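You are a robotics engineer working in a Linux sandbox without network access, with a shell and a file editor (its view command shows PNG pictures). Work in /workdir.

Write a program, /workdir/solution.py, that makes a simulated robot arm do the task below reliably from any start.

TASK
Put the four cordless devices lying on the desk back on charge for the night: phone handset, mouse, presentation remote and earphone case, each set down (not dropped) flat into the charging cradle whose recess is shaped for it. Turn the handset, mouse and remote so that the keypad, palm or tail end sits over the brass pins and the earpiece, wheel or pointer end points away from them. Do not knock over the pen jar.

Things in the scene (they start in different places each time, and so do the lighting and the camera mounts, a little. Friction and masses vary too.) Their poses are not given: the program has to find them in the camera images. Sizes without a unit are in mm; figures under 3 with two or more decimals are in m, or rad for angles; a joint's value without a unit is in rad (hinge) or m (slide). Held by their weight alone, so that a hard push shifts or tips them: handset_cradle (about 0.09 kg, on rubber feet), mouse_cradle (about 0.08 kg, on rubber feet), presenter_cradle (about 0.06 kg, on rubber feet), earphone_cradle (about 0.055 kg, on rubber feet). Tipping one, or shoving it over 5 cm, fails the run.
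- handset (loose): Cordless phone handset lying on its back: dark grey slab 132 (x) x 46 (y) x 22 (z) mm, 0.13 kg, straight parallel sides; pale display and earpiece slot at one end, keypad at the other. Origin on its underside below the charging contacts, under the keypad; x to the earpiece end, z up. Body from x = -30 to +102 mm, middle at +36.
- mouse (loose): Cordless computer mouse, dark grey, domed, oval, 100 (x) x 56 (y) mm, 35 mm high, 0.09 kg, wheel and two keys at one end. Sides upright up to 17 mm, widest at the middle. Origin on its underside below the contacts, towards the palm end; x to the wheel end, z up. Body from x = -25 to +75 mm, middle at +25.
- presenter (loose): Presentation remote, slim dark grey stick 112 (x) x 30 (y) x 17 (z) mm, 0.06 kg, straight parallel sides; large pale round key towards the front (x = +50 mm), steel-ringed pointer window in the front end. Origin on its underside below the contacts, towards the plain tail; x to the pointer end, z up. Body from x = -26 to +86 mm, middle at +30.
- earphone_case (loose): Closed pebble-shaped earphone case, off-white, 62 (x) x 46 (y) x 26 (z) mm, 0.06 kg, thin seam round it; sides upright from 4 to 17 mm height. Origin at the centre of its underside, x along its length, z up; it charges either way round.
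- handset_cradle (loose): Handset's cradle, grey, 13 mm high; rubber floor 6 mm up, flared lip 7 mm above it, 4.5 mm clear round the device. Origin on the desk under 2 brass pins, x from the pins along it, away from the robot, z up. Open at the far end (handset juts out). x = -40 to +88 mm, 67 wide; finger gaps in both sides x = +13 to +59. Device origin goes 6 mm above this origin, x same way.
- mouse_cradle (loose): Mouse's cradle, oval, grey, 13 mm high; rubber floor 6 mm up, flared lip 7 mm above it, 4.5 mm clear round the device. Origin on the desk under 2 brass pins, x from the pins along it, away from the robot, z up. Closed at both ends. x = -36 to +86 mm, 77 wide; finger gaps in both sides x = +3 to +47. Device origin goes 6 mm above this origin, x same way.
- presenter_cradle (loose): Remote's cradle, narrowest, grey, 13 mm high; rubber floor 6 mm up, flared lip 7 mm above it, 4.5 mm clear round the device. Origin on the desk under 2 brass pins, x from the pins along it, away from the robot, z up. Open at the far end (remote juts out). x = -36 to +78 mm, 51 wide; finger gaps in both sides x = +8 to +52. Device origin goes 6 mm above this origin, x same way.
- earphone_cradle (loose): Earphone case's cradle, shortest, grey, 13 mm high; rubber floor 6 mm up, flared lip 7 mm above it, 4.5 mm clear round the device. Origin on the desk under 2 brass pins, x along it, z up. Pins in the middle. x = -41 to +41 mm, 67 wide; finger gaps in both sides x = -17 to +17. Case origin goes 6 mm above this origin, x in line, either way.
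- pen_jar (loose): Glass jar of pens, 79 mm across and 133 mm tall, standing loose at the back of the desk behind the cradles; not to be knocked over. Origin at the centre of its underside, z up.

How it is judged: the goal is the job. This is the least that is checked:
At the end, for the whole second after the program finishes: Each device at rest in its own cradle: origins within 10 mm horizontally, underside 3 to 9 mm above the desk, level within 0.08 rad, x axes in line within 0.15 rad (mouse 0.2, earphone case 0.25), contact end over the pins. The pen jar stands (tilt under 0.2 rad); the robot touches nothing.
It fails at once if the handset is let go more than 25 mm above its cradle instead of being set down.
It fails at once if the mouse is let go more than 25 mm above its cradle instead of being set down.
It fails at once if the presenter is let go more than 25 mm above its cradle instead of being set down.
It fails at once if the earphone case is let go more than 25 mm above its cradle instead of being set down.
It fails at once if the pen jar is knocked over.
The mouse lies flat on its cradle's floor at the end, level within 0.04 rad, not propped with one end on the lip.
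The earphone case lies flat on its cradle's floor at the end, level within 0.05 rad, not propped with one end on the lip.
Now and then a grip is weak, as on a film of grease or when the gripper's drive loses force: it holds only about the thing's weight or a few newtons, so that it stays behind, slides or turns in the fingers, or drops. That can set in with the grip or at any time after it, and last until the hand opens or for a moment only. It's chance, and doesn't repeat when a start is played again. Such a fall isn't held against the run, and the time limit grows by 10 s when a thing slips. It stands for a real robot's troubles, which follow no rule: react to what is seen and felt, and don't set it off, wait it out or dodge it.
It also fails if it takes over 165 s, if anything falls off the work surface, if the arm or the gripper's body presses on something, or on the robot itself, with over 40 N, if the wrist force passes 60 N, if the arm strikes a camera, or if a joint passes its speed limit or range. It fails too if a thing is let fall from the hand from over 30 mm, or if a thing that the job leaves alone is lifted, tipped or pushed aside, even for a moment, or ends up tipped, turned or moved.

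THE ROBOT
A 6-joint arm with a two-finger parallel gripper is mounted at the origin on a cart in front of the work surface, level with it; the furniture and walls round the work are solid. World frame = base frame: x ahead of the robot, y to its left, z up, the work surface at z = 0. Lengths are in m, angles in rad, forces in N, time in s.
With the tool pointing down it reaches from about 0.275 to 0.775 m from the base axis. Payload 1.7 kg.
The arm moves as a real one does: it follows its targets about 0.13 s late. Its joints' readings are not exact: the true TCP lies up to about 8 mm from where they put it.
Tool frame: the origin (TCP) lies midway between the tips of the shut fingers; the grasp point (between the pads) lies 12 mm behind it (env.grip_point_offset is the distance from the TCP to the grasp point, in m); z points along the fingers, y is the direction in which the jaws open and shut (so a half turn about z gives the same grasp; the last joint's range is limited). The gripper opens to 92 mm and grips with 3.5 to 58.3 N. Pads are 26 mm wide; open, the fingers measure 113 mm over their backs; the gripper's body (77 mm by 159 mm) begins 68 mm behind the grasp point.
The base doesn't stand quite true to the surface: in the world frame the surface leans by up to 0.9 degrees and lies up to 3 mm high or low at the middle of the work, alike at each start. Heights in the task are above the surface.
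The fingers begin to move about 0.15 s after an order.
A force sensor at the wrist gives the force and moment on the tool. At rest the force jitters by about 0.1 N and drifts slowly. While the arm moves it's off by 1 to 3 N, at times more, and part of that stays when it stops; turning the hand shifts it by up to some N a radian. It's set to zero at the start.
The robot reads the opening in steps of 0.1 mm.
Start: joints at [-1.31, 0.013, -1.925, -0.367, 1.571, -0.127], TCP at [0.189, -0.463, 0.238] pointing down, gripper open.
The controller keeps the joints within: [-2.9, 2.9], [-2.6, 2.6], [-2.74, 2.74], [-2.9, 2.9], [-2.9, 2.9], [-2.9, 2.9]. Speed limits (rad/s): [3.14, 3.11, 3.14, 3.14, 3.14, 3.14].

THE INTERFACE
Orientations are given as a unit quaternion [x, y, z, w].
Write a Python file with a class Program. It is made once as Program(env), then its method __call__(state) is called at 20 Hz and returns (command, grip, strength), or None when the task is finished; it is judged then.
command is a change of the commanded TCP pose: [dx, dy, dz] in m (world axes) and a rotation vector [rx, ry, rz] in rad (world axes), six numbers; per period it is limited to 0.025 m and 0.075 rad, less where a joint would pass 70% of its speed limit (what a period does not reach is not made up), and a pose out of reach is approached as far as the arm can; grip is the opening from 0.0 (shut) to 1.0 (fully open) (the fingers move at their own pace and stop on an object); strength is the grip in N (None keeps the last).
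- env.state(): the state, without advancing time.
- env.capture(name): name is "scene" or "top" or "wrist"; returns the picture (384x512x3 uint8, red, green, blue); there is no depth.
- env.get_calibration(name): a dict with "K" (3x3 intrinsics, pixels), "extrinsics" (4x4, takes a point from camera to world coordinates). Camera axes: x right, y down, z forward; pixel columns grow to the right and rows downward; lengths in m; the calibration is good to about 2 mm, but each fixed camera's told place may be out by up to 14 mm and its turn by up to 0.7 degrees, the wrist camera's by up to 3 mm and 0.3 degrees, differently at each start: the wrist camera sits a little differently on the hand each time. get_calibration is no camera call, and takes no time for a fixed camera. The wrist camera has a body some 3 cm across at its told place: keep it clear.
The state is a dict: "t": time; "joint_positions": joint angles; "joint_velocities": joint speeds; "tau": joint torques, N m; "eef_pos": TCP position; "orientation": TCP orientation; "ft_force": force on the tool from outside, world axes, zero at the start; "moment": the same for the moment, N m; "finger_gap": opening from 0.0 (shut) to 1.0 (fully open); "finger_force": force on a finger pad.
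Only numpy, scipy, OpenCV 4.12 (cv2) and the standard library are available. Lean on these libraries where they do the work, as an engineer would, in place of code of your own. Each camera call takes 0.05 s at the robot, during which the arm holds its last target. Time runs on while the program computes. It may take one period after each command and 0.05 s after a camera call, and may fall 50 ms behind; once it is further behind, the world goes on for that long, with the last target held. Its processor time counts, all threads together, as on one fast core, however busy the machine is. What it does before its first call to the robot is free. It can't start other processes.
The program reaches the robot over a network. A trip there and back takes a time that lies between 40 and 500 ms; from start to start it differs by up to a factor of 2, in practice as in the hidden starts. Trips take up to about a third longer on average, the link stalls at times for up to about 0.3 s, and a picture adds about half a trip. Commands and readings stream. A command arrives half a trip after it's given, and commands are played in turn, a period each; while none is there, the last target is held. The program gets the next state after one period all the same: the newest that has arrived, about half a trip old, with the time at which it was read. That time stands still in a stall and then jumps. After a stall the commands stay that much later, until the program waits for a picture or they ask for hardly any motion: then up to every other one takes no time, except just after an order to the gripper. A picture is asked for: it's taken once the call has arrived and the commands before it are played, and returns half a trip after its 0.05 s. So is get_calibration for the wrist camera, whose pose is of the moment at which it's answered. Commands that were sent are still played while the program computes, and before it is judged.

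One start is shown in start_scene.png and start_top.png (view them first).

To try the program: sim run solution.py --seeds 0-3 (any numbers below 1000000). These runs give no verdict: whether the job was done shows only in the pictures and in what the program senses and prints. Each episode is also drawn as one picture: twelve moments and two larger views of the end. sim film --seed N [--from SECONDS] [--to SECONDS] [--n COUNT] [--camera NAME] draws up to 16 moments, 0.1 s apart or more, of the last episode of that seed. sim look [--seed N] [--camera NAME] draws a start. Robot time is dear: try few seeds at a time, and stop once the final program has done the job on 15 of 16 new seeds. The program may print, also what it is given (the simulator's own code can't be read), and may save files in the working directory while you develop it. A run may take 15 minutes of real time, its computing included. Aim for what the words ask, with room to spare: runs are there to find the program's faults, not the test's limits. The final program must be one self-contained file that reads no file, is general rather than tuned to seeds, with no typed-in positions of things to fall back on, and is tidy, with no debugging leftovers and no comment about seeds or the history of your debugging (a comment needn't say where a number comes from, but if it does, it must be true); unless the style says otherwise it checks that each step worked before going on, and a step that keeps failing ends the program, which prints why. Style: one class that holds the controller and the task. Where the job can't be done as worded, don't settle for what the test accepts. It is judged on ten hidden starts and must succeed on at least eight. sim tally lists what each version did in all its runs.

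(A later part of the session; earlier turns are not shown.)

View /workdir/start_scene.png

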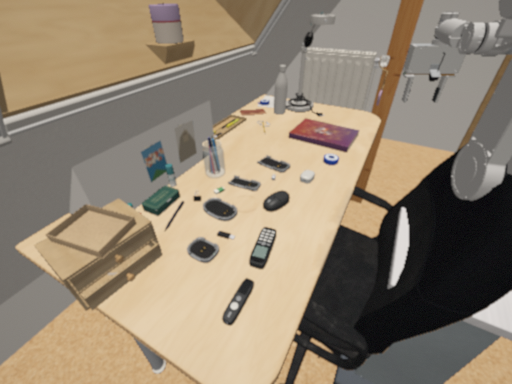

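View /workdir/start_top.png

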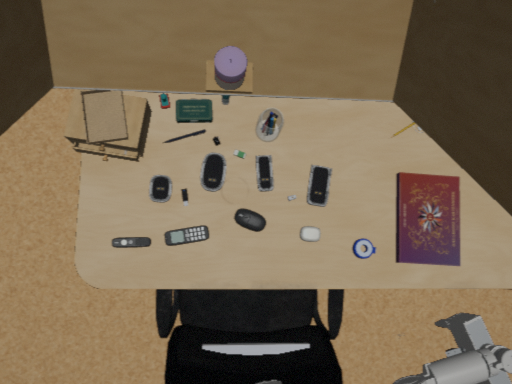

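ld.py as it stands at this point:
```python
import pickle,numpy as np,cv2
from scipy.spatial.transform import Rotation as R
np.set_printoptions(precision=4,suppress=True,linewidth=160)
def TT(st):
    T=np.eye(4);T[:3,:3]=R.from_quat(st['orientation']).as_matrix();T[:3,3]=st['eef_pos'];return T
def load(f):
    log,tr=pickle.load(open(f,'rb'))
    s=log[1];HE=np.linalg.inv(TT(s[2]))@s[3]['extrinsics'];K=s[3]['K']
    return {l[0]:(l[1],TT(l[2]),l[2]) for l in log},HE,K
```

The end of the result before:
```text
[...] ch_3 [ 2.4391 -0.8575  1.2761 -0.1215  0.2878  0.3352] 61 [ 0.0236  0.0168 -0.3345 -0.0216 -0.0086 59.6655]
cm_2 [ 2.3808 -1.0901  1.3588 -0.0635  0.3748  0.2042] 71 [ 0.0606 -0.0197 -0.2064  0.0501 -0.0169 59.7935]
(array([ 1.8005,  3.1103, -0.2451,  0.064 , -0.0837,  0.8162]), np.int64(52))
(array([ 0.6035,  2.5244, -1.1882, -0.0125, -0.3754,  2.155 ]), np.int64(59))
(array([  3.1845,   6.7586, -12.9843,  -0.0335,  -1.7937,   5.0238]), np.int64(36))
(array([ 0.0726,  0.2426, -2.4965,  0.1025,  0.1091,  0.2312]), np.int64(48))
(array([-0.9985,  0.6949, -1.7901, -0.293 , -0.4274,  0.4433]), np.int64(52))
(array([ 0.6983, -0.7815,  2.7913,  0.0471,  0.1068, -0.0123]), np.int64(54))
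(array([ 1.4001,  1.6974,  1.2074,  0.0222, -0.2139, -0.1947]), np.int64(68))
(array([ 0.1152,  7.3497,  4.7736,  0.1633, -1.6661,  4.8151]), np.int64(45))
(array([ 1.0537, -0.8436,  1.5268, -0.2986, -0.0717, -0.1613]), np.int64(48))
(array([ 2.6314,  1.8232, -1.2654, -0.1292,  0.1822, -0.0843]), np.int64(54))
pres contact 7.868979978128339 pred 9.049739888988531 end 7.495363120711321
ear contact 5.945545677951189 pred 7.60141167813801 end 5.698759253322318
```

```bash
cd /workdir; cat > solution.py <<'E'
"""Puts four cordless devices back into their charging cradles.

The overhead camera tells roughly where each thing lies. The wrist camera, whose mount is first
corrected against the fingers that it sees, then fits the edges of a model to each cradle, each
device on the desk and each device in the hand. The joints' errors drop out because everything is
measured from close by. A device is set down with a light grip, so that it levels itself and
slides in the pads before any force gets large, and is then checked in another picture.
"""
from types import SimpleNamespace

import cv2
import numpy as np
from scipy.optimize import least_squares
from scipy.spatial.transform import Rotation

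MM = 1e-3
PERIOD = 0.05
TIME_LIMIT = 165.0
SLIP_ALLOWANCE = 10.0
ATTEMPTS = 5

FULL_OPENING = 92 * MM
LOOK_OPENING = 84 * MM
PAD_HALF_WIDTH = 13 * MM
FINGER_THICKNESS = 10 * MM
FIRM_GRIP, LIGHT_GRIP = 25.0, 6.0
CONTACT_FORCE = 1.5
WRIST_RANGE = 2.65        # of the hand's heading, either side of straight out from the base
REACH = (0.30, 0.765)

FLOOR, LIP = 6 * MM, 7 * MM      # a cradle's floor above the desk, and its lip above the floor
HOVER = 60 * MM                  # fingertips above the desk, for looking and carrying
SEARCH_HOVER = 150 * MM
TIP_HEIGHT = 4.5 * MM            # fingertips above the underside of a gripped device


class Failure(Exception):
    """The job cannot go on; the text says why."""


# ------------------------------------------------------------------------------------------------
# Geometry
# ------------------------------------------------------------------------------------------------

def frame(position=(0, 0, 0), rotvec=(0, 0, 0)):
    pose = np.eye(4)
    pose[:3, :3] = Rotation.from_rotvec(rotvec).as_matrix()
    pose[:3, 3] = position
    return pose


HALF_TURN = frame(rotvec=(0, 0, np.pi))
TOOL_DOWN = frame(rotvec=(np.pi, 0, 0))     # between the tool frame and the hand frame, which has z up


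def upright(x, y, z, yaw):
    return frame((x, y, z), (0, 0, yaw))


def relative(base, pose):
    return np.linalg.inv(base) @ pose


def transform(pose, points):
    return points @ pose[:3, :3].T + pose[:3, 3]


def heading(pose):
    return np.arctan2(pose[1, 0], pose[0, 0])


def wrap(angle):
    return (angle + np.pi) % (2 * np.pi) - np.pi


def distance(a, b):
    return np.linalg.norm(a[:2, 3] - b[:2, 3])


def resample(loop, count):
    """Points spread evenly round a closed polygon."""
    closed = np.vstack([loop, loop[:1]])
    run = np.r_[0, np.cumsum(np.linalg.norm(np.diff(closed, axis=0), axis=1))]
    at = (np.arange(count) + 0.5) / count * run[-1]
    return np.column_stack([np.interp(at, run, column) for column in closed.T])


def oval(x, y, z, half_length, half_width, power, count=80):
    """Points (m) round a level superellipse given in mm."""
    angle = np.linspace(0, 2 * np.pi, 240, endpoint=False)
    c, s = np.cos(angle), np.sin(angle)
    r = (np.abs(c) ** power + np.abs(s) ** power) ** (-1 / power)
    loop = np.column_stack([x + half_length * r * c, y + half_width * r * s, np.full_like(c, z)])
    return resample(loop, count) * MM


def box(xs, ys, zs):
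    return np.array([(x, y, z) for x in xs for y in ys for z in zs], float)


def inside(loop, points, margin=0.0):
    """Which points lie within `margin` of a level outline, seen from above."""
    outline = loop[:, :2].astype(np.float32)
    return np.array([cv2.pointPolygonTest(outline, (x, y), True) > -margin for x, y, _ in points])


# ------------------------------------------------------------------------------------------------
# Models of the things. A device's frame is at the middle of its underside; a cradle's frame is
# where that of its device belongs. Outer sizes are the task's, details were measured in pictures.
# ------------------------------------------------------------------------------------------------

# Tones: red and blue as a share of the desk's, less one.
DARK, GREY, PALE, DISPLAY = (-0.8, -0.72), (-0.35, 0.0), (0.0, 0.55), (-0.4, 0.05)
BRIGHTER, DARKER, EITHER = 1, -1, 0      # the inside of an outline against its outside


def make_shape(tone, contrast, power, rings, marks):
    """rings: (x, z, half length, half width) of the body; marks: (oval, tone) on top of it."""
    loops = [oval(x, 0, z, a, b, power) for x, z, a, b in rings]
    patches = [SimpleNamespace(loop=oval(*o, count=4 * max(3, round((o[3] + o[4]) / 4))), tone=t,
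                               contrast=DARKER if t is DARK else BRIGHTER) for o, t in marks]
    return SimpleNamespace(tone=tone, contrast=contrast, body=np.vstack(loops), outline=loops[1],
                           marks=patches)


def make_device(name, height, shape, cradle_shape, gap_length, grip_range, reversible=False):
    cradle = SimpleNamespace(name=name + "'s cradle", shape=cradle_shape, pose=None, stale=False,
                             half_gap=gap_length / 2 * MM)
    return SimpleNamespace(name=name, shape=shape, cradle=cradle, height=height * MM,
                           width=2 * shape.outline[:, 1].max(), grip_range=grip_range * MM,
                           reversible=reversible, pose=None, lost=False, done=False, attempts=0)


def cradle_shape(power, base, rubber, pins_x):
    x, a, b = base
    pins = [((pins_x, y, 0.8, 2.1, 2.1, 2), GREY) for y in (-6, 6)]
    floor = ((rubber[0], 0, 0, rubber[1], rubber[2], power), DARK)
    return make_shape(GREY, EITHER, power, [(x, -5, a, b), (x, 0, a, b)], [floor] + pins)


def make_devices():
    keys = [((-13.7 - 11.5 * row, y, 22.8, 3.55, 4.9, 12), PALE)
            for row in range(4) for y in (-12.5, 0, 12.5)]
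    handset = make_shape(
        DARK, DARKER, 6, [(0, 2.8, 66, 23), (0, 15, 66, 23), (0, 18, 65.6, 22.7)],
        [((28.2, 0, 22.2, 18, 16, 30), DISPLAY), ((-1.3, 0, 22.8, 6.3, 6.3, 2), GREY)] + keys)
    mouse = make_shape(
        DARK, DARKER, 2.67,
        [(0, 4.2, 50, 28), (0, 17, 50, 28), (-0.7, 25.4, 47.2, 25.9), (-5, 31.4, 28, 16)],
        [((32.6, 0, 32.2, 6.8, 3.05, 12), GREY)])
    remote = make_shape(
        DARK, DARKER, 5, [(0, 2, 56, 15), (0, 11, 56, 15), (0, 14.4, 54.8, 14.2)],
        [((20, 0, 17.1, 8.25, 8.25, 2), PALE), ((1.1, 0, 17.1, 5.75, 5.75, 2), GREY),
         ((41, 0, 17, 5.9, 2.4, 12), GREY)])
    case = make_shape(
        PALE, EITHER, 3.16, [(0, 4, 31, 23), (0, 17, 31, 23), (0, 20.4, 30.3, 22.3), (0, 24, 24, 16)], [])
    return [
        make_device("handset", 22, handset,
                    cradle_shape(6.9, (-12, 64, 33.5), (-10.1, 57.9, 25.4), -36), 46, 24),
        make_device("mouse", 35, mouse,
                    cradle_shape(2.68, (0, 60.6, 38.4), (0.9, 53.1, 30.4), -25), 44, 6),
        make_device("remote", 17, remote,
                    cradle_shape(6.8, (-8.8, 56.7, 25.4), (-7.3, 50.9, 17.4), -30), 44, 24),
        make_device("earphone case", 26, case,
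                    cradle_shape(3.15, (0, 41.6, 33.3), (0.9, 34.3, 25.35), 0), 34, 6, reversible=True),
    ]


def finger_edges(gap):
    """Straight edges of the fingers that the wrist camera sees against the desk (hand frame)."""
    lines = []
    for side in (-1, 1):
        for start, end, count in (((9.4, 2), (11.45, 72), 24), ((3.3, 0), (8.5, 0), 8),
                                  ((12.5, 77.4), (18, 77.4), 8)):
            y, z = np.linspace(start, end, count).T * MM
            lines.append(np.column_stack([np.full(count, 12.7 * MM), side * (y + gap / 2), z]))
    return lines


def finger_boxes(gap):
    """Boxes round the fingers and their slides (hand frame)."""
    return [box((-15 * MM, 15 * MM), side * (gap / 2 + np.array(ys) * MM), np.array(zs) * MM)
            for side in (-1, 1) for ys, zs in (((-1, 13), (-1.5, 78)), ((-1, 40), (76, 90)))]


# ------------------------------------------------------------------------------------------------
# Vision. A view is a picture with its intrinsics K, its camera pose, and the pixels to ignore.
# ------------------------------------------------------------------------------------------------

def make_view(picture, K, camera):
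    hidden = np.ones(picture.shape[:2], np.uint8)
    hidden[3:-3, 3:-3] = 0
    return SimpleNamespace(image=cv2.GaussianBlur(picture.astype(np.float32), (0, 0), 0.7),
                           K=K, camera=camera, hidden=hidden)


def project(view, pose, points):
    seen = transform(relative(view.camera, pose), points)
    return seen[:, :2] / seen[:, 2:] * view.K.diagonal()[:2] + view.K[:2, 2]


def hide(view, pose, points, margin=0):
    """A copy of the view that also ignores what a convex body covers."""
    cover = np.zeros_like(view.hidden)
    cv2.fillConvexPoly(cover, cv2.convexHull(project(view, pose, points).round().astype(np.int32)), 1)
    cover = cv2.dilate(cover, np.ones((2 * margin + 1,) * 2, np.uint8))
    return SimpleNamespace(**{**vars(view), "hidden": view.hidden | cover})


def pixels_at(image, uv):
    u, v = uv.round().astype(int).T
    return image[v.clip(0, image.shape[0] - 1), u.clip(0, image.shape[1] - 1)]


def tones(view, uv):
    """The picture as tones, taking the median colour at the pixels `uv` for the desk's."""
    shown = uv[pixels_at(view.hidden, uv) == 0]
    desk = np.median(pixels_at(view.image, shown), axis=0)
    return np.ascontiguousarray((view.image / desk - 1)[..., ::2]) * (view.hidden == 0)[..., None]


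def paint(shape, cell):
    """A shape's tones seen from above with some desk round it, x along the columns."""
    fine = 4
    half = np.ceil((np.abs(shape.outline[:, :2]).max(axis=0) + 7 * MM) / cell).astype(int)
    size = 2 * half + 1
    canvas = np.zeros((size[1] * fine, size[0] * fine, 2), np.float32)
    for loop, tone in [(shape.outline, shape.tone)] + [(m.loop, m.tone) for m in shape.marks]:
        corners = (loop[:, :2] / cell + half + 0.5) * fine - 0.5
        cv2.fillPoly(canvas, [corners.round().astype(np.int32)], tone)
    template = cv2.resize(canvas, tuple(size), interpolation=cv2.INTER_AREA)
    return cv2.GaussianBlur(template, (0, 0), 0.7), half


def search(view, tone_image, shape, centre, radius, turns, cell, allowed=None):
    """Best match of a shape within `radius` of the pose `centre`, turned by one of `turns`."""
    template, half = paint(shape, cell)
    steps = int(radius / cell)
    extent = half + steps
    height = shape.body[:, 2].max()
    to_plane = np.array([[cell, 0, -extent[0] * cell], [0, cell, -extent[1] * cell],
                         [0, 0, height], [0, 0, 1]])
    best = (-1.0, centre)
    for turn in turns:
        plane = upright(*centre[:3, 3], heading(centre) + turn)
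        flat = cv2.warpPerspective(tone_image, view.K @ relative(view.camera, plane)[:3] @ to_plane,
                                   tuple(2 * extent + 1), flags=cv2.INTER_LINEAR | cv2.WARP_INVERSE_MAP)
        energy = cv2.boxFilter((flat ** 2).sum(axis=2), -1, tuple(2 * half + 1), normalize=False)
        energy = energy[half[1]:-half[1], half[0]:-half[0]]
        own = (template ** 2).sum()
        score = cv2.matchTemplate(flat, template, cv2.TM_CCORR) / np.sqrt(own * np.maximum(energy, own / 3))
        if allowed is not None:
            along = (np.arange(2 * steps + 1, dtype=np.float32) - steps) * cell
            x, y = (plane[i, 0] * along + plane[i, 1] * along[:, None] + plane[i, 3] for i in (0, 1))
            score[~allowed(x, y)] = -1
        _, top, _, (column, row) = cv2.minMaxLoc(score)
        if top > best[0]:
            best = (top, plane @ frame(((column - steps) * cell, (row - steps) * cell, 0)))
    return best


def outward_normals(uv):
    tangent = np.roll(uv, -1, axis=0) - np.roll(uv, 1, axis=0)
    normal = tangent[:, ::-1] * (1, -1) / np.linalg.norm(tangent, axis=1, keepdims=True)
    return normal * np.sign(((uv - uv.mean(axis=0)) * normal).sum())


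def shape_edges(view, shape, pose):
    """Points on a shape's silhouette and marks: place, normal in the picture, contrast, is a mark."""
    corners = project(view, pose, shape.body).astype(np.float32)
    silhouette = resample(shape.body[cv2.convexHull(corners, returnPoints=False)[:, 0]], 120)
    loops = [silhouette] + [mark.loop for mark in shape.marks]
    counts = [len(loop) for loop in loops]
    points = np.vstack(loops)
    pieces = np.split(project(view, pose, points), np.cumsum(counts)[:-1])
    return (points, np.vstack([outward_normals(piece) for piece in pieces]),
            np.repeat([shape.contrast] + [mark.contrast for mark in shape.marks], counts),
            np.arange(len(points)) >= counts[0])


def find_edges(view, uv, normals, contrast, reach):
    """Offset along each normal to the clearest edge within `reach` pixels, and its strength."""
    offsets = np.arange(-reach - 1, reach + 1.01, 0.5)
    grid = (uv[:, None] + normals[:, None] * offsets[:, None]).astype(np.float32)
    profile = cv2.remap(view.image, grid[..., 0], grid[..., 1], cv2.INTER_LINEAR,
                        borderMode=cv2.BORDER_REPLICATE)
    slope, offsets = profile[:, 2:] - profile[:, :-2], offsets[1:-1]
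    strength = np.where(contrast[:, None] == EITHER, np.sqrt((slope ** 2).mean(axis=2)),
                        -contrast[:, None] * slope.mean(axis=2)).clip(0)
    peak = (np.sqrt(strength) * np.exp(-0.5 * (offsets / reach) ** 2))[:, 1:-1].argmax(axis=1) + 1
    for _ in range(2):
        around = np.take_along_axis(strength, peak[:, None] + (-1, 0, 1), axis=1)
        peak = (peak + around.argmax(axis=1) - 1).clip(1, len(offsets) - 2)
    a, b, c = np.take_along_axis(strength, peak[:, None] + (-1, 0, 1), axis=1).T
    return offsets[peak] + 0.5 * np.clip(0.5 * (a - c) / np.minimum(a - 2 * b + c, -1e-6), -1, 1), b


def fit_edges(view, edges, guess, spread, reaches=(6, 4, 2.5, 2)):
    """Moves a pose until the points from `edges(pose)` lie on edges in the picture.

    `spread` is how far the pose is expected to be from the guess, along and about its own axes.
    The result tells what share of the visible points, and of those on marks, found their edge.
    """
    def pose_of(x):
        return guess @ frame(x[:3] * spread[:3], x[3:] * spread[3:])

    def observe(pose, reach):
        points, normals, contrast, marked = edges(pose)
        uv = project(view, pose, points)
        offset, strength = find_edges(view, uv, normals, contrast, reach)
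        return points, normals, uv, offset, strength > 2.5, pixels_at(view.hidden, uv) == 0, marked

    x = np.zeros(6)
    for reach in reaches:
        points, normals, uv, offset, clear, shown, _ = observe(pose_of(x), reach)
        use, softness = clear & shown, reach / 4
        found = (uv + normals * offset[:, None])[use]

        def residuals(x):
            miss = ((project(view, pose_of(x), points[use]) - found) * normals[use]).sum(axis=1)
            return np.r_[np.sign(miss) * softness * np.sqrt(np.log1p((miss / softness) ** 2)), x]

        x = least_squares(residuals, x, method="lm", xtol=1e-3, ftol=1e-4, max_nfev=60).x
    _, _, _, offset, clear, shown, marked = observe(pose_of(x), 2)
    hit = clear & shown & (np.abs(offset) < 1)
    return SimpleNamespace(pose=pose_of(x), support=hit.sum() / max(shown.sum(), len(shown) / 3),
                           mark_support=hit[marked].sum() / max(shown[marked].sum(), 1) if marked.any() else 1.0)


def fit_shape(view, shape, guess, spread, **options):
    return fit_edges(view, lambda pose: shape_edges(view, shape, pose), guess, np.array(spread), **options)


def fit_mount(pictures, K, told, gap):
    """The wrist camera's pose in the hand frame, from where the fingers appear in its pictures."""
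    # The fingers stay put in the pictures, so the brightest value of each pixel clears their background.
    view = make_view(np.max(pictures, axis=0), K, told)
    lines, normals = finger_edges(gap), []
    for line in lines:
        du, dv = np.diff(project(view, np.eye(4), line[[0, -1]]), axis=0)[0]
        normals.append(np.tile(np.array([dv, -du]) * np.sign(du) / np.hypot(du, dv), (len(line), 1)))
    points, normals = np.vstack(lines), np.vstack(normals)
    edges = (points, normals, np.full(len(points), DARKER), np.zeros(len(points), bool))
    fit = fit_edges(view, lambda pose: edges, np.eye(4), np.array([8 * MM] * 3 + [0.008] * 3), (16, 8, 4, 2))
    return relative(fit.pose, told), fit.support


def credible(fit):
    return fit.support > 0.5 and fit.mark_support > 0.45


ON_DESK = (0.02, 0.02, 0.02, 0.01, 0.01, 0.2)
LYING_ANYHOW = (0.02, 0.02, 0.02, 0.06, 0.06, 0.2)
IN_HAND = (0.01, 0.002, 0.01, 0.01, 0.1, 0.05)

E
cat > t1.py <<'E'
from ld import *
import glob,time
from solution import *
D=make_devices()
tiles=[]
for f in sorted(glob.glob('d/p2_*'))+['d/p1.pkl']:
    log,_=pickle.load(open(f,'rb'));im,c=log[0][1],log[0][3]
    t=time.time()
    v=make_view(im,c['K'],c['extrinsics'])
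    g=box(np.linspace(.35,.7,20),np.linspace(-.35,.35,30),[0]);ti=tones(v,project(v,np.eye(4),g))
    al=lambda x,y:(np.hypot(x,y)<.765)&(np.hypot(x,y)>.3)
    o=cv2.resize(im[...,::-1],None,fx=2,fy=2);row=[]
    for th in D+[d.cradle for d in D]:
        isc='cradle' in th.name
        turns=np.arange(-.7,.71,.175) if isc else np.arange(0,2*np.pi,np.pi/18)
        s,p=search(v,ti,th.shape,upright(.5,0,.006*isc,0),.42,turns,.004,al)
        s2=search(v,ti,th.shape,p,.42,turns-heading(p),.004,lambda x,y:al(x,y)&(np.hypot(x-p[0,3],y-p[1,3])>.05))[0]
        row.append('%.2f/%.2f %4d'%(s,s2,np.degrees(heading(p))))
        cv2.polylines(o,[(project(v,p,th.shape.outline)*2).astype('int32')],True,(0,0,255) if isc else (0,255,0))
    print(' | '.join(row),round((time.time()-t)/2,2));tiles.append(o[200:580,160:800])
tiles.append(tiles[0]);cv2.imwrite('m.png',np.vstack([np.hstack(tiles[i:i+3]) for i in range(0,12,3)]))
E
OMP_NUM_THREADS=1 OPENCV_FOR_THREADS_NUM=1 python3 t1.py
```

View /workdir/m.png

```text
0.96/0.80  109 | 0.99/0.96   89 | 0.97/0.90   89 | 0.78/0.67  -90 | 0.98/0.97   10 | 0.99/0.95   10 | 0.99/0.91   10 | 0.99/0.88    0 0.98
0.92/0.79   89 | 0.97/0.95   80 | 0.96/0.87   89 | 0.85/0.58  -70 | 0.99/0.97    0 | 0.99/0.94    0 | 0.99/0.91   10 | 0.99/0.90   10 0.95
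0.96/0.79   70 | 0.98/0.96   70 | 0.97/0.91   70 | 0.81/0.22  -80 | 0.99/0.97   10 | 0.99/0.95  -10 | 0.99/0.90   10 | 0.99/0.88    0 0.93
0.95/0.79   70 | 0.98/0.97  180 | 0.95/0.91   89 | 0.89/0.77 -100 | 0.97/0.96    0 | 0.99/0.94    0 | 0.97/0.94  -10 | 0.98/0.89    0 0.93
0.93/0.77   80 | 0.98/0.97  169 | 0.95/0.84   80 | 0.93/0.59  -80 | 0.97/0.96   10 | 0.98/0.93  -10 | 0.97/0.94    0 | 0.98/0.89    0 0.91
0.91/0.78   80 | 0.98/0.96   80 | 0.91/0.92 -170 | 0.93/0.52  100 | 0.97/0.97    0 | 0.99/0.93    0 | 0.98/0.92   10 | 0.98/0.89  -10 0.92
0.90/0.79  100 | 0.97/0.92   80 | 0.97/0.91   80 | 0.86/0.53  -90 | 0.99/0.97    0 | 0.99/0.94    0 | 0.98/0.91  -10 | 0.99/0.89    0 0.91
0.94/0.80   80 | 0.97/0.97  180 | 0.96/0.91   80 | 0.93/0.54  -90 | 0.99/0.95    0 | 0.98/0.94    0 | 0.97/0.91  -10 | 0.98/0.90  -10 0.92
0.93/0.79  100 | 0.98/0.97  109 | 0.96/0.91   70 | 0.93/0.54  109 | 0.98/0.97   10 | 0.99/0.94  -10 | 0.97/0.91   10 | 0.97/0.90   10 0.92
0.95/0.78   70 | 0.98/0.96  109 | 0.97/0.90   80 | 0.81/0.63  109 | 0.98/0.97    0 | 0.99/0.95    0 | 0.99/0.90    0 | 0.99/0.89  -10 0.92
0.95/0.79   70 | 0.99/0.95  100 | 0.97/0.83   70 | 0.65/0.63   70 | 0.99/0.97    0 | 0.99/0.95    0 | 0.98/0.90    0 | 0.99/0.89   10 0.92
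```

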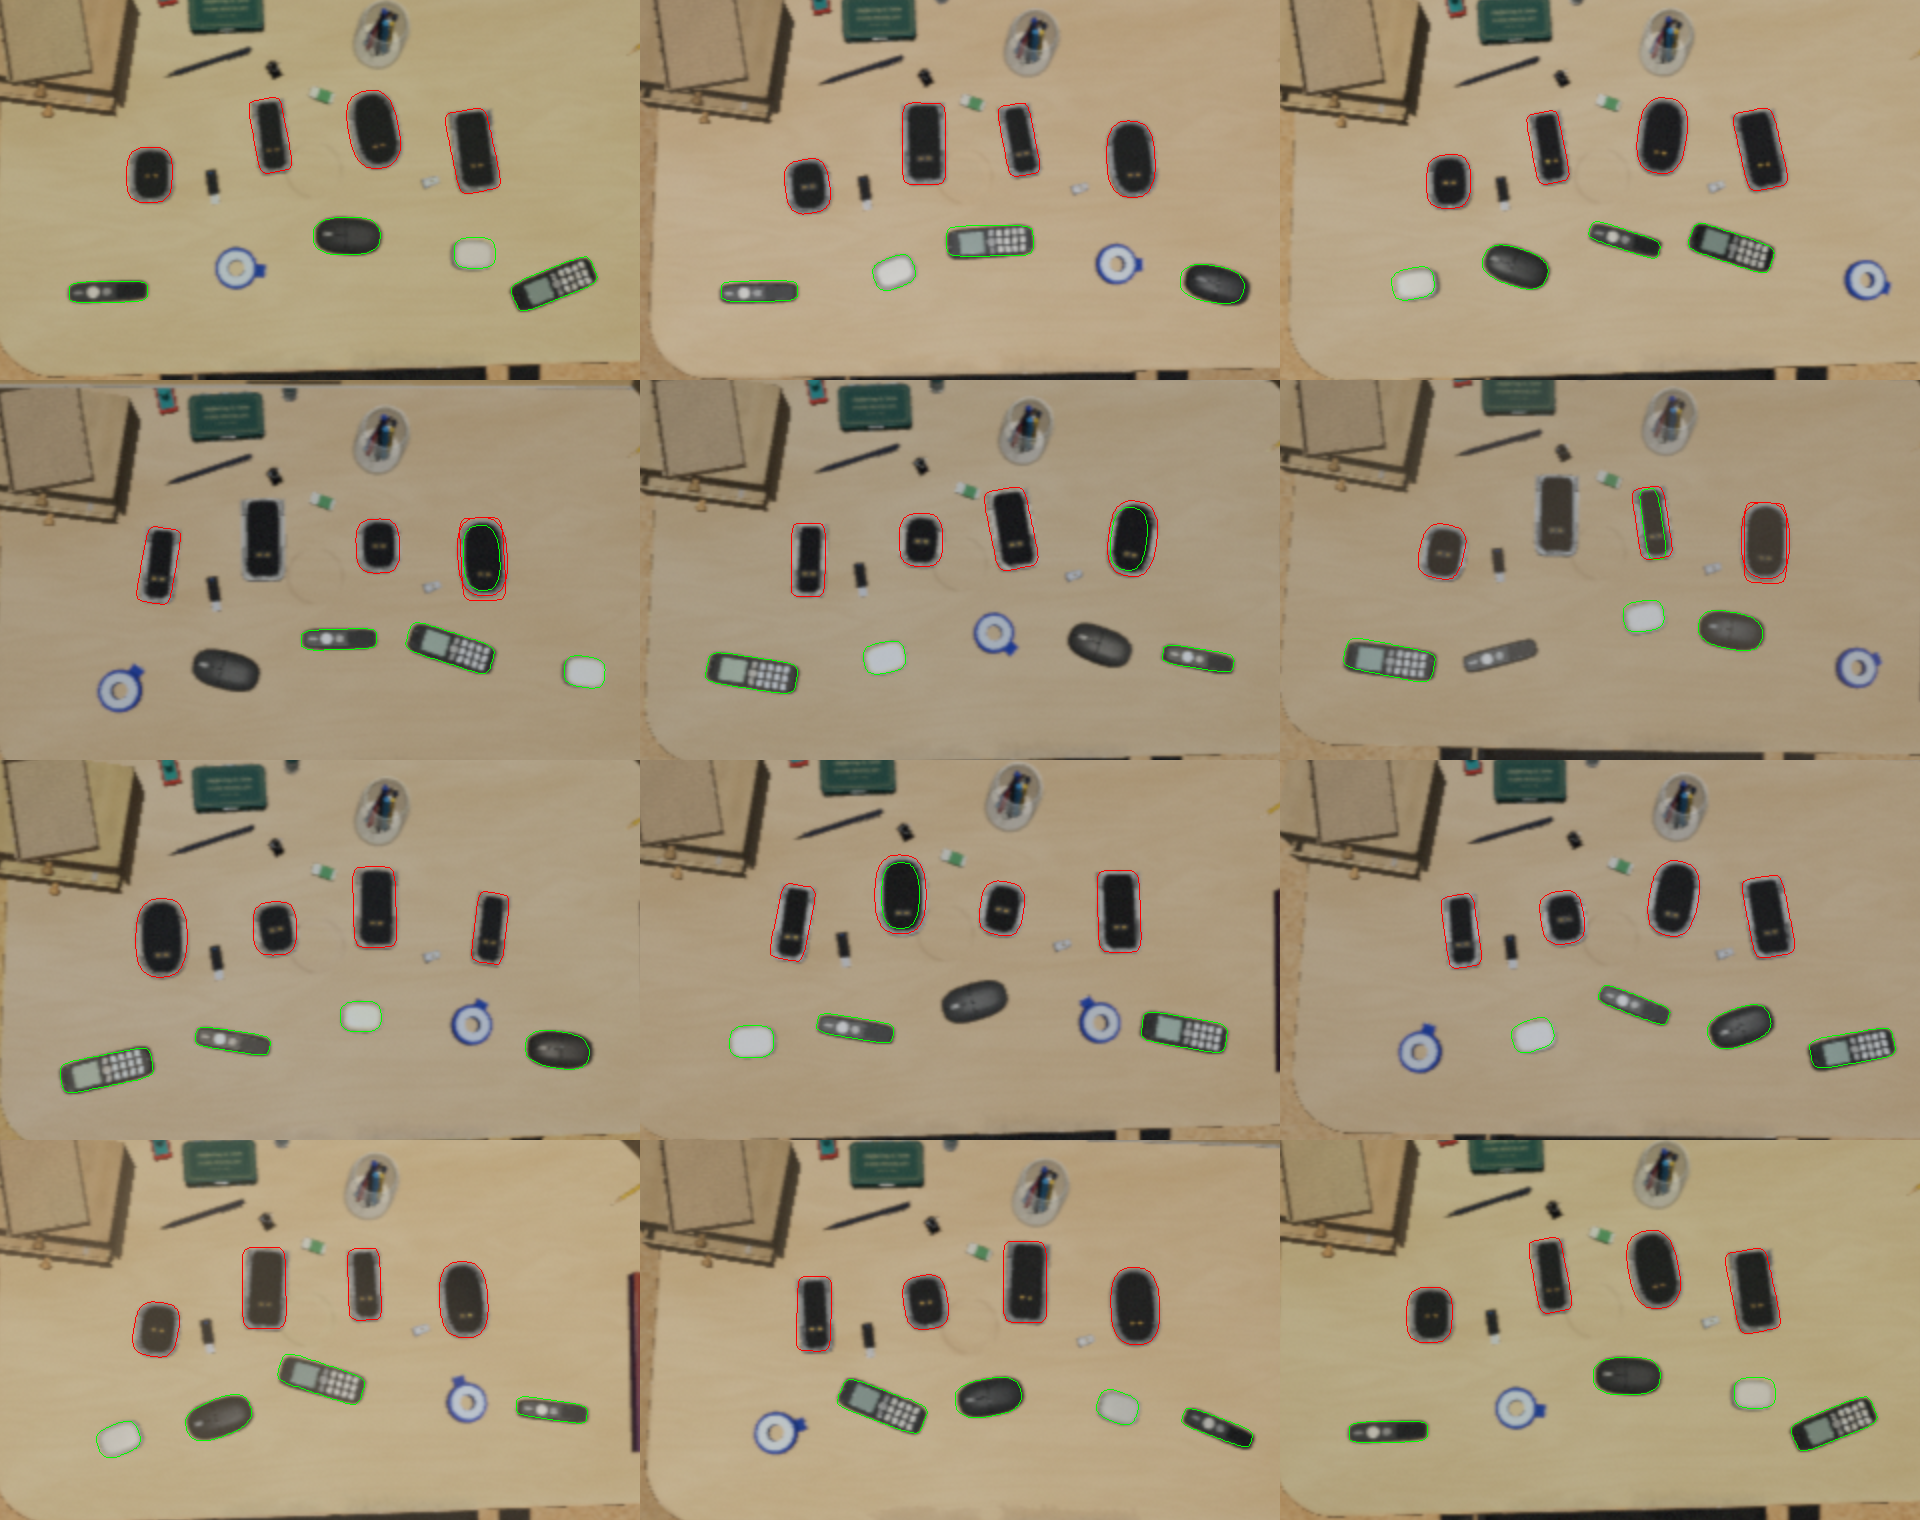

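```bash
cd /workdir; python3 - <<'E'
s=open('solution.py').read()
s=s.replace("from scipy.optimize import least_squares","from scipy.optimize import least_squares, linear_sum_assignment")
a=s.index("def search(");b=s.index("def outward_normals")
s=s[:a]+'''def flatten(view, image, plane, cell, extent, height):
    """An image of the view, seen from above in a plane: `extent` cells either side of its origin."""
    to_plane = np.array([[cell, 0, -extent[0] * cell], [0, cell, -extent[1] * cell],
                         [0, 0, height], [0, 0, 1]])
    return cv2.warpPerspective(image, view.K @ relative(view.camera, plane)[:3] @ to_plane,
                               tuple(2 * np.array(extent) + 1), flags=cv2.INTER_LINEAR | cv2.WARP_INVERSE_MAP)


def search(view, tone_image, shape, centre, radius, turns, cell):
    """Matches (score, pose) of a shape within `radius` of `centre`, one for each turn, best first."""
    template, half = paint(shape, cell)
    own, steps = (template ** 2).sum(), int(radius / cell)
    matches = []
    for turn in turns:
        plane = upright(*centre[:3, 3], heading(centre) + turn)
        flat = flatten(view, tone_image, plane, cell, half + steps, shape.body[:, 2].max())
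        energy = cv2.boxFilter((flat ** 2).sum(axis=2), -1, tuple(2 * half + 1), normalize=False)
        energy = np.maximum(energy[half[1]:-half[1], half[0]:-half[0]], own / 6)
        _, score, _, at = cv2.minMaxLoc(cv2.matchTemplate(flat, template, cv2.TM_CCORR) / np.sqrt(own * energy))
        matches.append((score, plane @ frame(((at[0] - steps) * cell, (at[1] - steps) * cell, 0))))
    return sorted(matches, key=lambda match: -match[0])


def not_desk(tone_image):
    red, blue = tone_image[..., 0], tone_image[..., 1]
    return (red < -0.3) | (blue - red > 0.16) | (blue > 0.25)


def find_blobs(view, tone_image):
    """Poses, with x along their length, of the hand-sized things within reach in the overhead view."""
    cell, extent = 2 * MM, 430
    flat = flatten(view, tone_image, np.eye(4), cell, (extent, extent), 12 * MM)
    mask = cv2.morphologyEx(not_desk(flat).astype(np.uint8), cv2.MORPH_OPEN, np.ones((5, 5), np.uint8))
    blobs = []
    for contour in cv2.findContours(mask, cv2.RETR_LIST, cv2.CHAIN_APPROX_SIMPLE)[0]:
        m = cv2.moments(contour)
        if 1200 * MM ** 2 < m["m00"] * cell ** 2 < 12000 * MM ** 2:
            x, y = (np.array([m["m10"], m["m01"]]) / m["m00"] - extent) * cell
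            if REACH[0] < np.hypot(x, y) < REACH[1]:
                blobs.append(upright(x, y, 0, 0.5 * np.arctan2(2 * m["mu11"], m["mu20"] - m["mu02"])))
    return blobs


'''+s[b:]
open('solution.py','w').write(s)
E
cat > t1.py <<'E'
from ld import *
import glob,time,sys
from solution import *
D=make_devices()
tiles=[]
for f in sorted(glob.glob('d/p2_*'))+['d/p1.pkl']:
    log,_=pickle.load(open(f,'rb'));im,c=log[0][1],log[0][3]
    t=time.time()
    v=make_view(im,c['K'],c['extrinsics'])
    g=box(np.linspace(.35,.7,20),np.linspace(-.35,.35,30),[0]);ti=tones(v,project(v,np.eye(4),g))
    B=find_blobs(v,ti);th=D+[d.cradle for d in D]
    Ms=[[search(v,ti,x.shape,b,.01,(0,np.pi),.002)[0] for b in B] for x in th]
    S=np.array([[m[0] for m in r] for r in Ms]);r,cc=linear_sum_assignment(-S);tot=S[r,cc].sum();mg=[]
    for i in r:
        S2=S.copy();S2[i,cc[i]]=-9;a,b=linear_sum_assignment(-S2);mg.append(tot-S2[a,b].sum())
    print(len(B),S[r,cc].round(2),np.round(mg,2),[int(np.degrees(heading(Ms[i][cc[i]][1]))) for i in r],round(time.time()-t,2))
    o=cv2.resize(im[...,::-1],None,fx=2,fy=2);o[cv2.resize(not_desk(ti).astype('uint8'),None,fx=2,fy=2)>0]//=2
    for i in r: cv2.polylines(o,[(project(v,Ms[i][cc[i]][1],th[i].shape.outline)*2).astype('int32')],True,(0,0,255) if i>3 else (0,255,0))
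    tiles.append(o[200:580,160:800])
    p=Ms[3][cc[3]][1];print('   case tone',pixels_at(ti,project(v,p,np.array([[0,0,.02]]))))
tiles.append(tiles[0]);cv2.imwrite('m.png',np.vstack([np.hstack(tiles[i:i+3]) for i in range(0,12,3)]))
E
OMP_NUM_THREADS=1 OPENCV_FOR_THREADS_NUM=1 python3 t1.py
```

View /workdir/m.png

```text
10 [0.93 0.99 0.98 0.82 0.99 0.99 0.99 0.99] [0.31 0.08 0.21 0.17 0.07 0.07 0.2  0.19] [110, 86, 91, 88, -175, 9, 6, 2] 0.14
   case tone [[0.046  0.3515]]
9 [0.94 0.98 0.97 0.84 0.99 0.99 0.99 0.99] [0.46 0.06 0.22 0.27 0.07 0.06 0.19 0.2 ] [94, 76, 91, -69, -178, 3, 9, 6] 0.12
   case tone [[0.092 0.467]]
9 [0.94 0.99 0.98 0.81 0.99 0.99 0.99 0.99] [0.34 0.08 0.19 0.33 0.07 0.07 0.19 0.16] [71, 68, 73, 93, -170, -9, 7, 3] 0.11
   case tone [[0.0924 0.4175]]
10 [0.94 0.99 0.97 0.89 0.98 0.99 0.98 0.98] [0.28 0.06 0.21 0.35 0.08 0.06 0.21 0.22] [70, 74, 88, -96, 178, 0, -6, -1] 0.13
   case tone [[0.1031 0.5262]]
9 [0.93 0.97 0.95 0.92 0.98 0.99 0.98 0.98] [0.54 0.04 0.2  0.34 0.08 0.04 0.2  0.23] [79, 70, 77, 103, -172, -11, -1, 0] 0.12
   case tone [[0.1055 0.5407]]
9 [0.94 0.98 0.96 0.92 0.98 0.99 0.98 0.99] [0.53 0.06 0.23 0.41 0.08 0.06 0.22 0.23] [84, 83, 106, -74, -179, -2, 8, -3] 0.12
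   case tone [[0.1    0.5239]]
10 [0.93 0.98 0.76 0.86 0.99 0.99 0.98 0.99] [0.5  0.04 0.06 0.02 0.07 0.04 0.06 0.21] [102, 84, 79, -92, 177, 2, -10, 6] 0.12
   case tone [[0.1057 0.4376]]
9 [0.91 0.98 0.96 0.93 0.98 0.99 0.98 0.98] [0.43 0.05 0.22 0.39 0.08 0.05 0.22 0.24] [78, 106, 80, 91, -179, 0, -6, -9] 0.11
   case tone [[0.1016 0.5388]]
9 [0.92 0.98 0.95 0.93 0.98 0.99 0.98 0.98] [0.42 0.05 0.2  0.39 0.08 0.05 0.2  0.24] [102, 108, 69, 102, -170, -9, 6, 9] 0.12
   case tone [[0.1084 0.5504]]
9 [0.95 0.99 0.97 0.87 0.99 0.99 0.99 0.99] [0.43 0.08 0.22 0.22 0.07 0.07 0.2  0.19] [72, 105, 82, 109, 175, 2, 2, -3] 0.11
   case tone [[0.0293 0.3431]]
9 [0.96 0.99 0.97 0.78 0.99 0.99 0.99 0.99] [0.43 0.09 0.18 0.15 0.07 0.07 0.18 0.18] [67, 100, 67, -103, 176, 1, 4, 7] 0.12
   case tone [[-0.0543  0.2768]]
```

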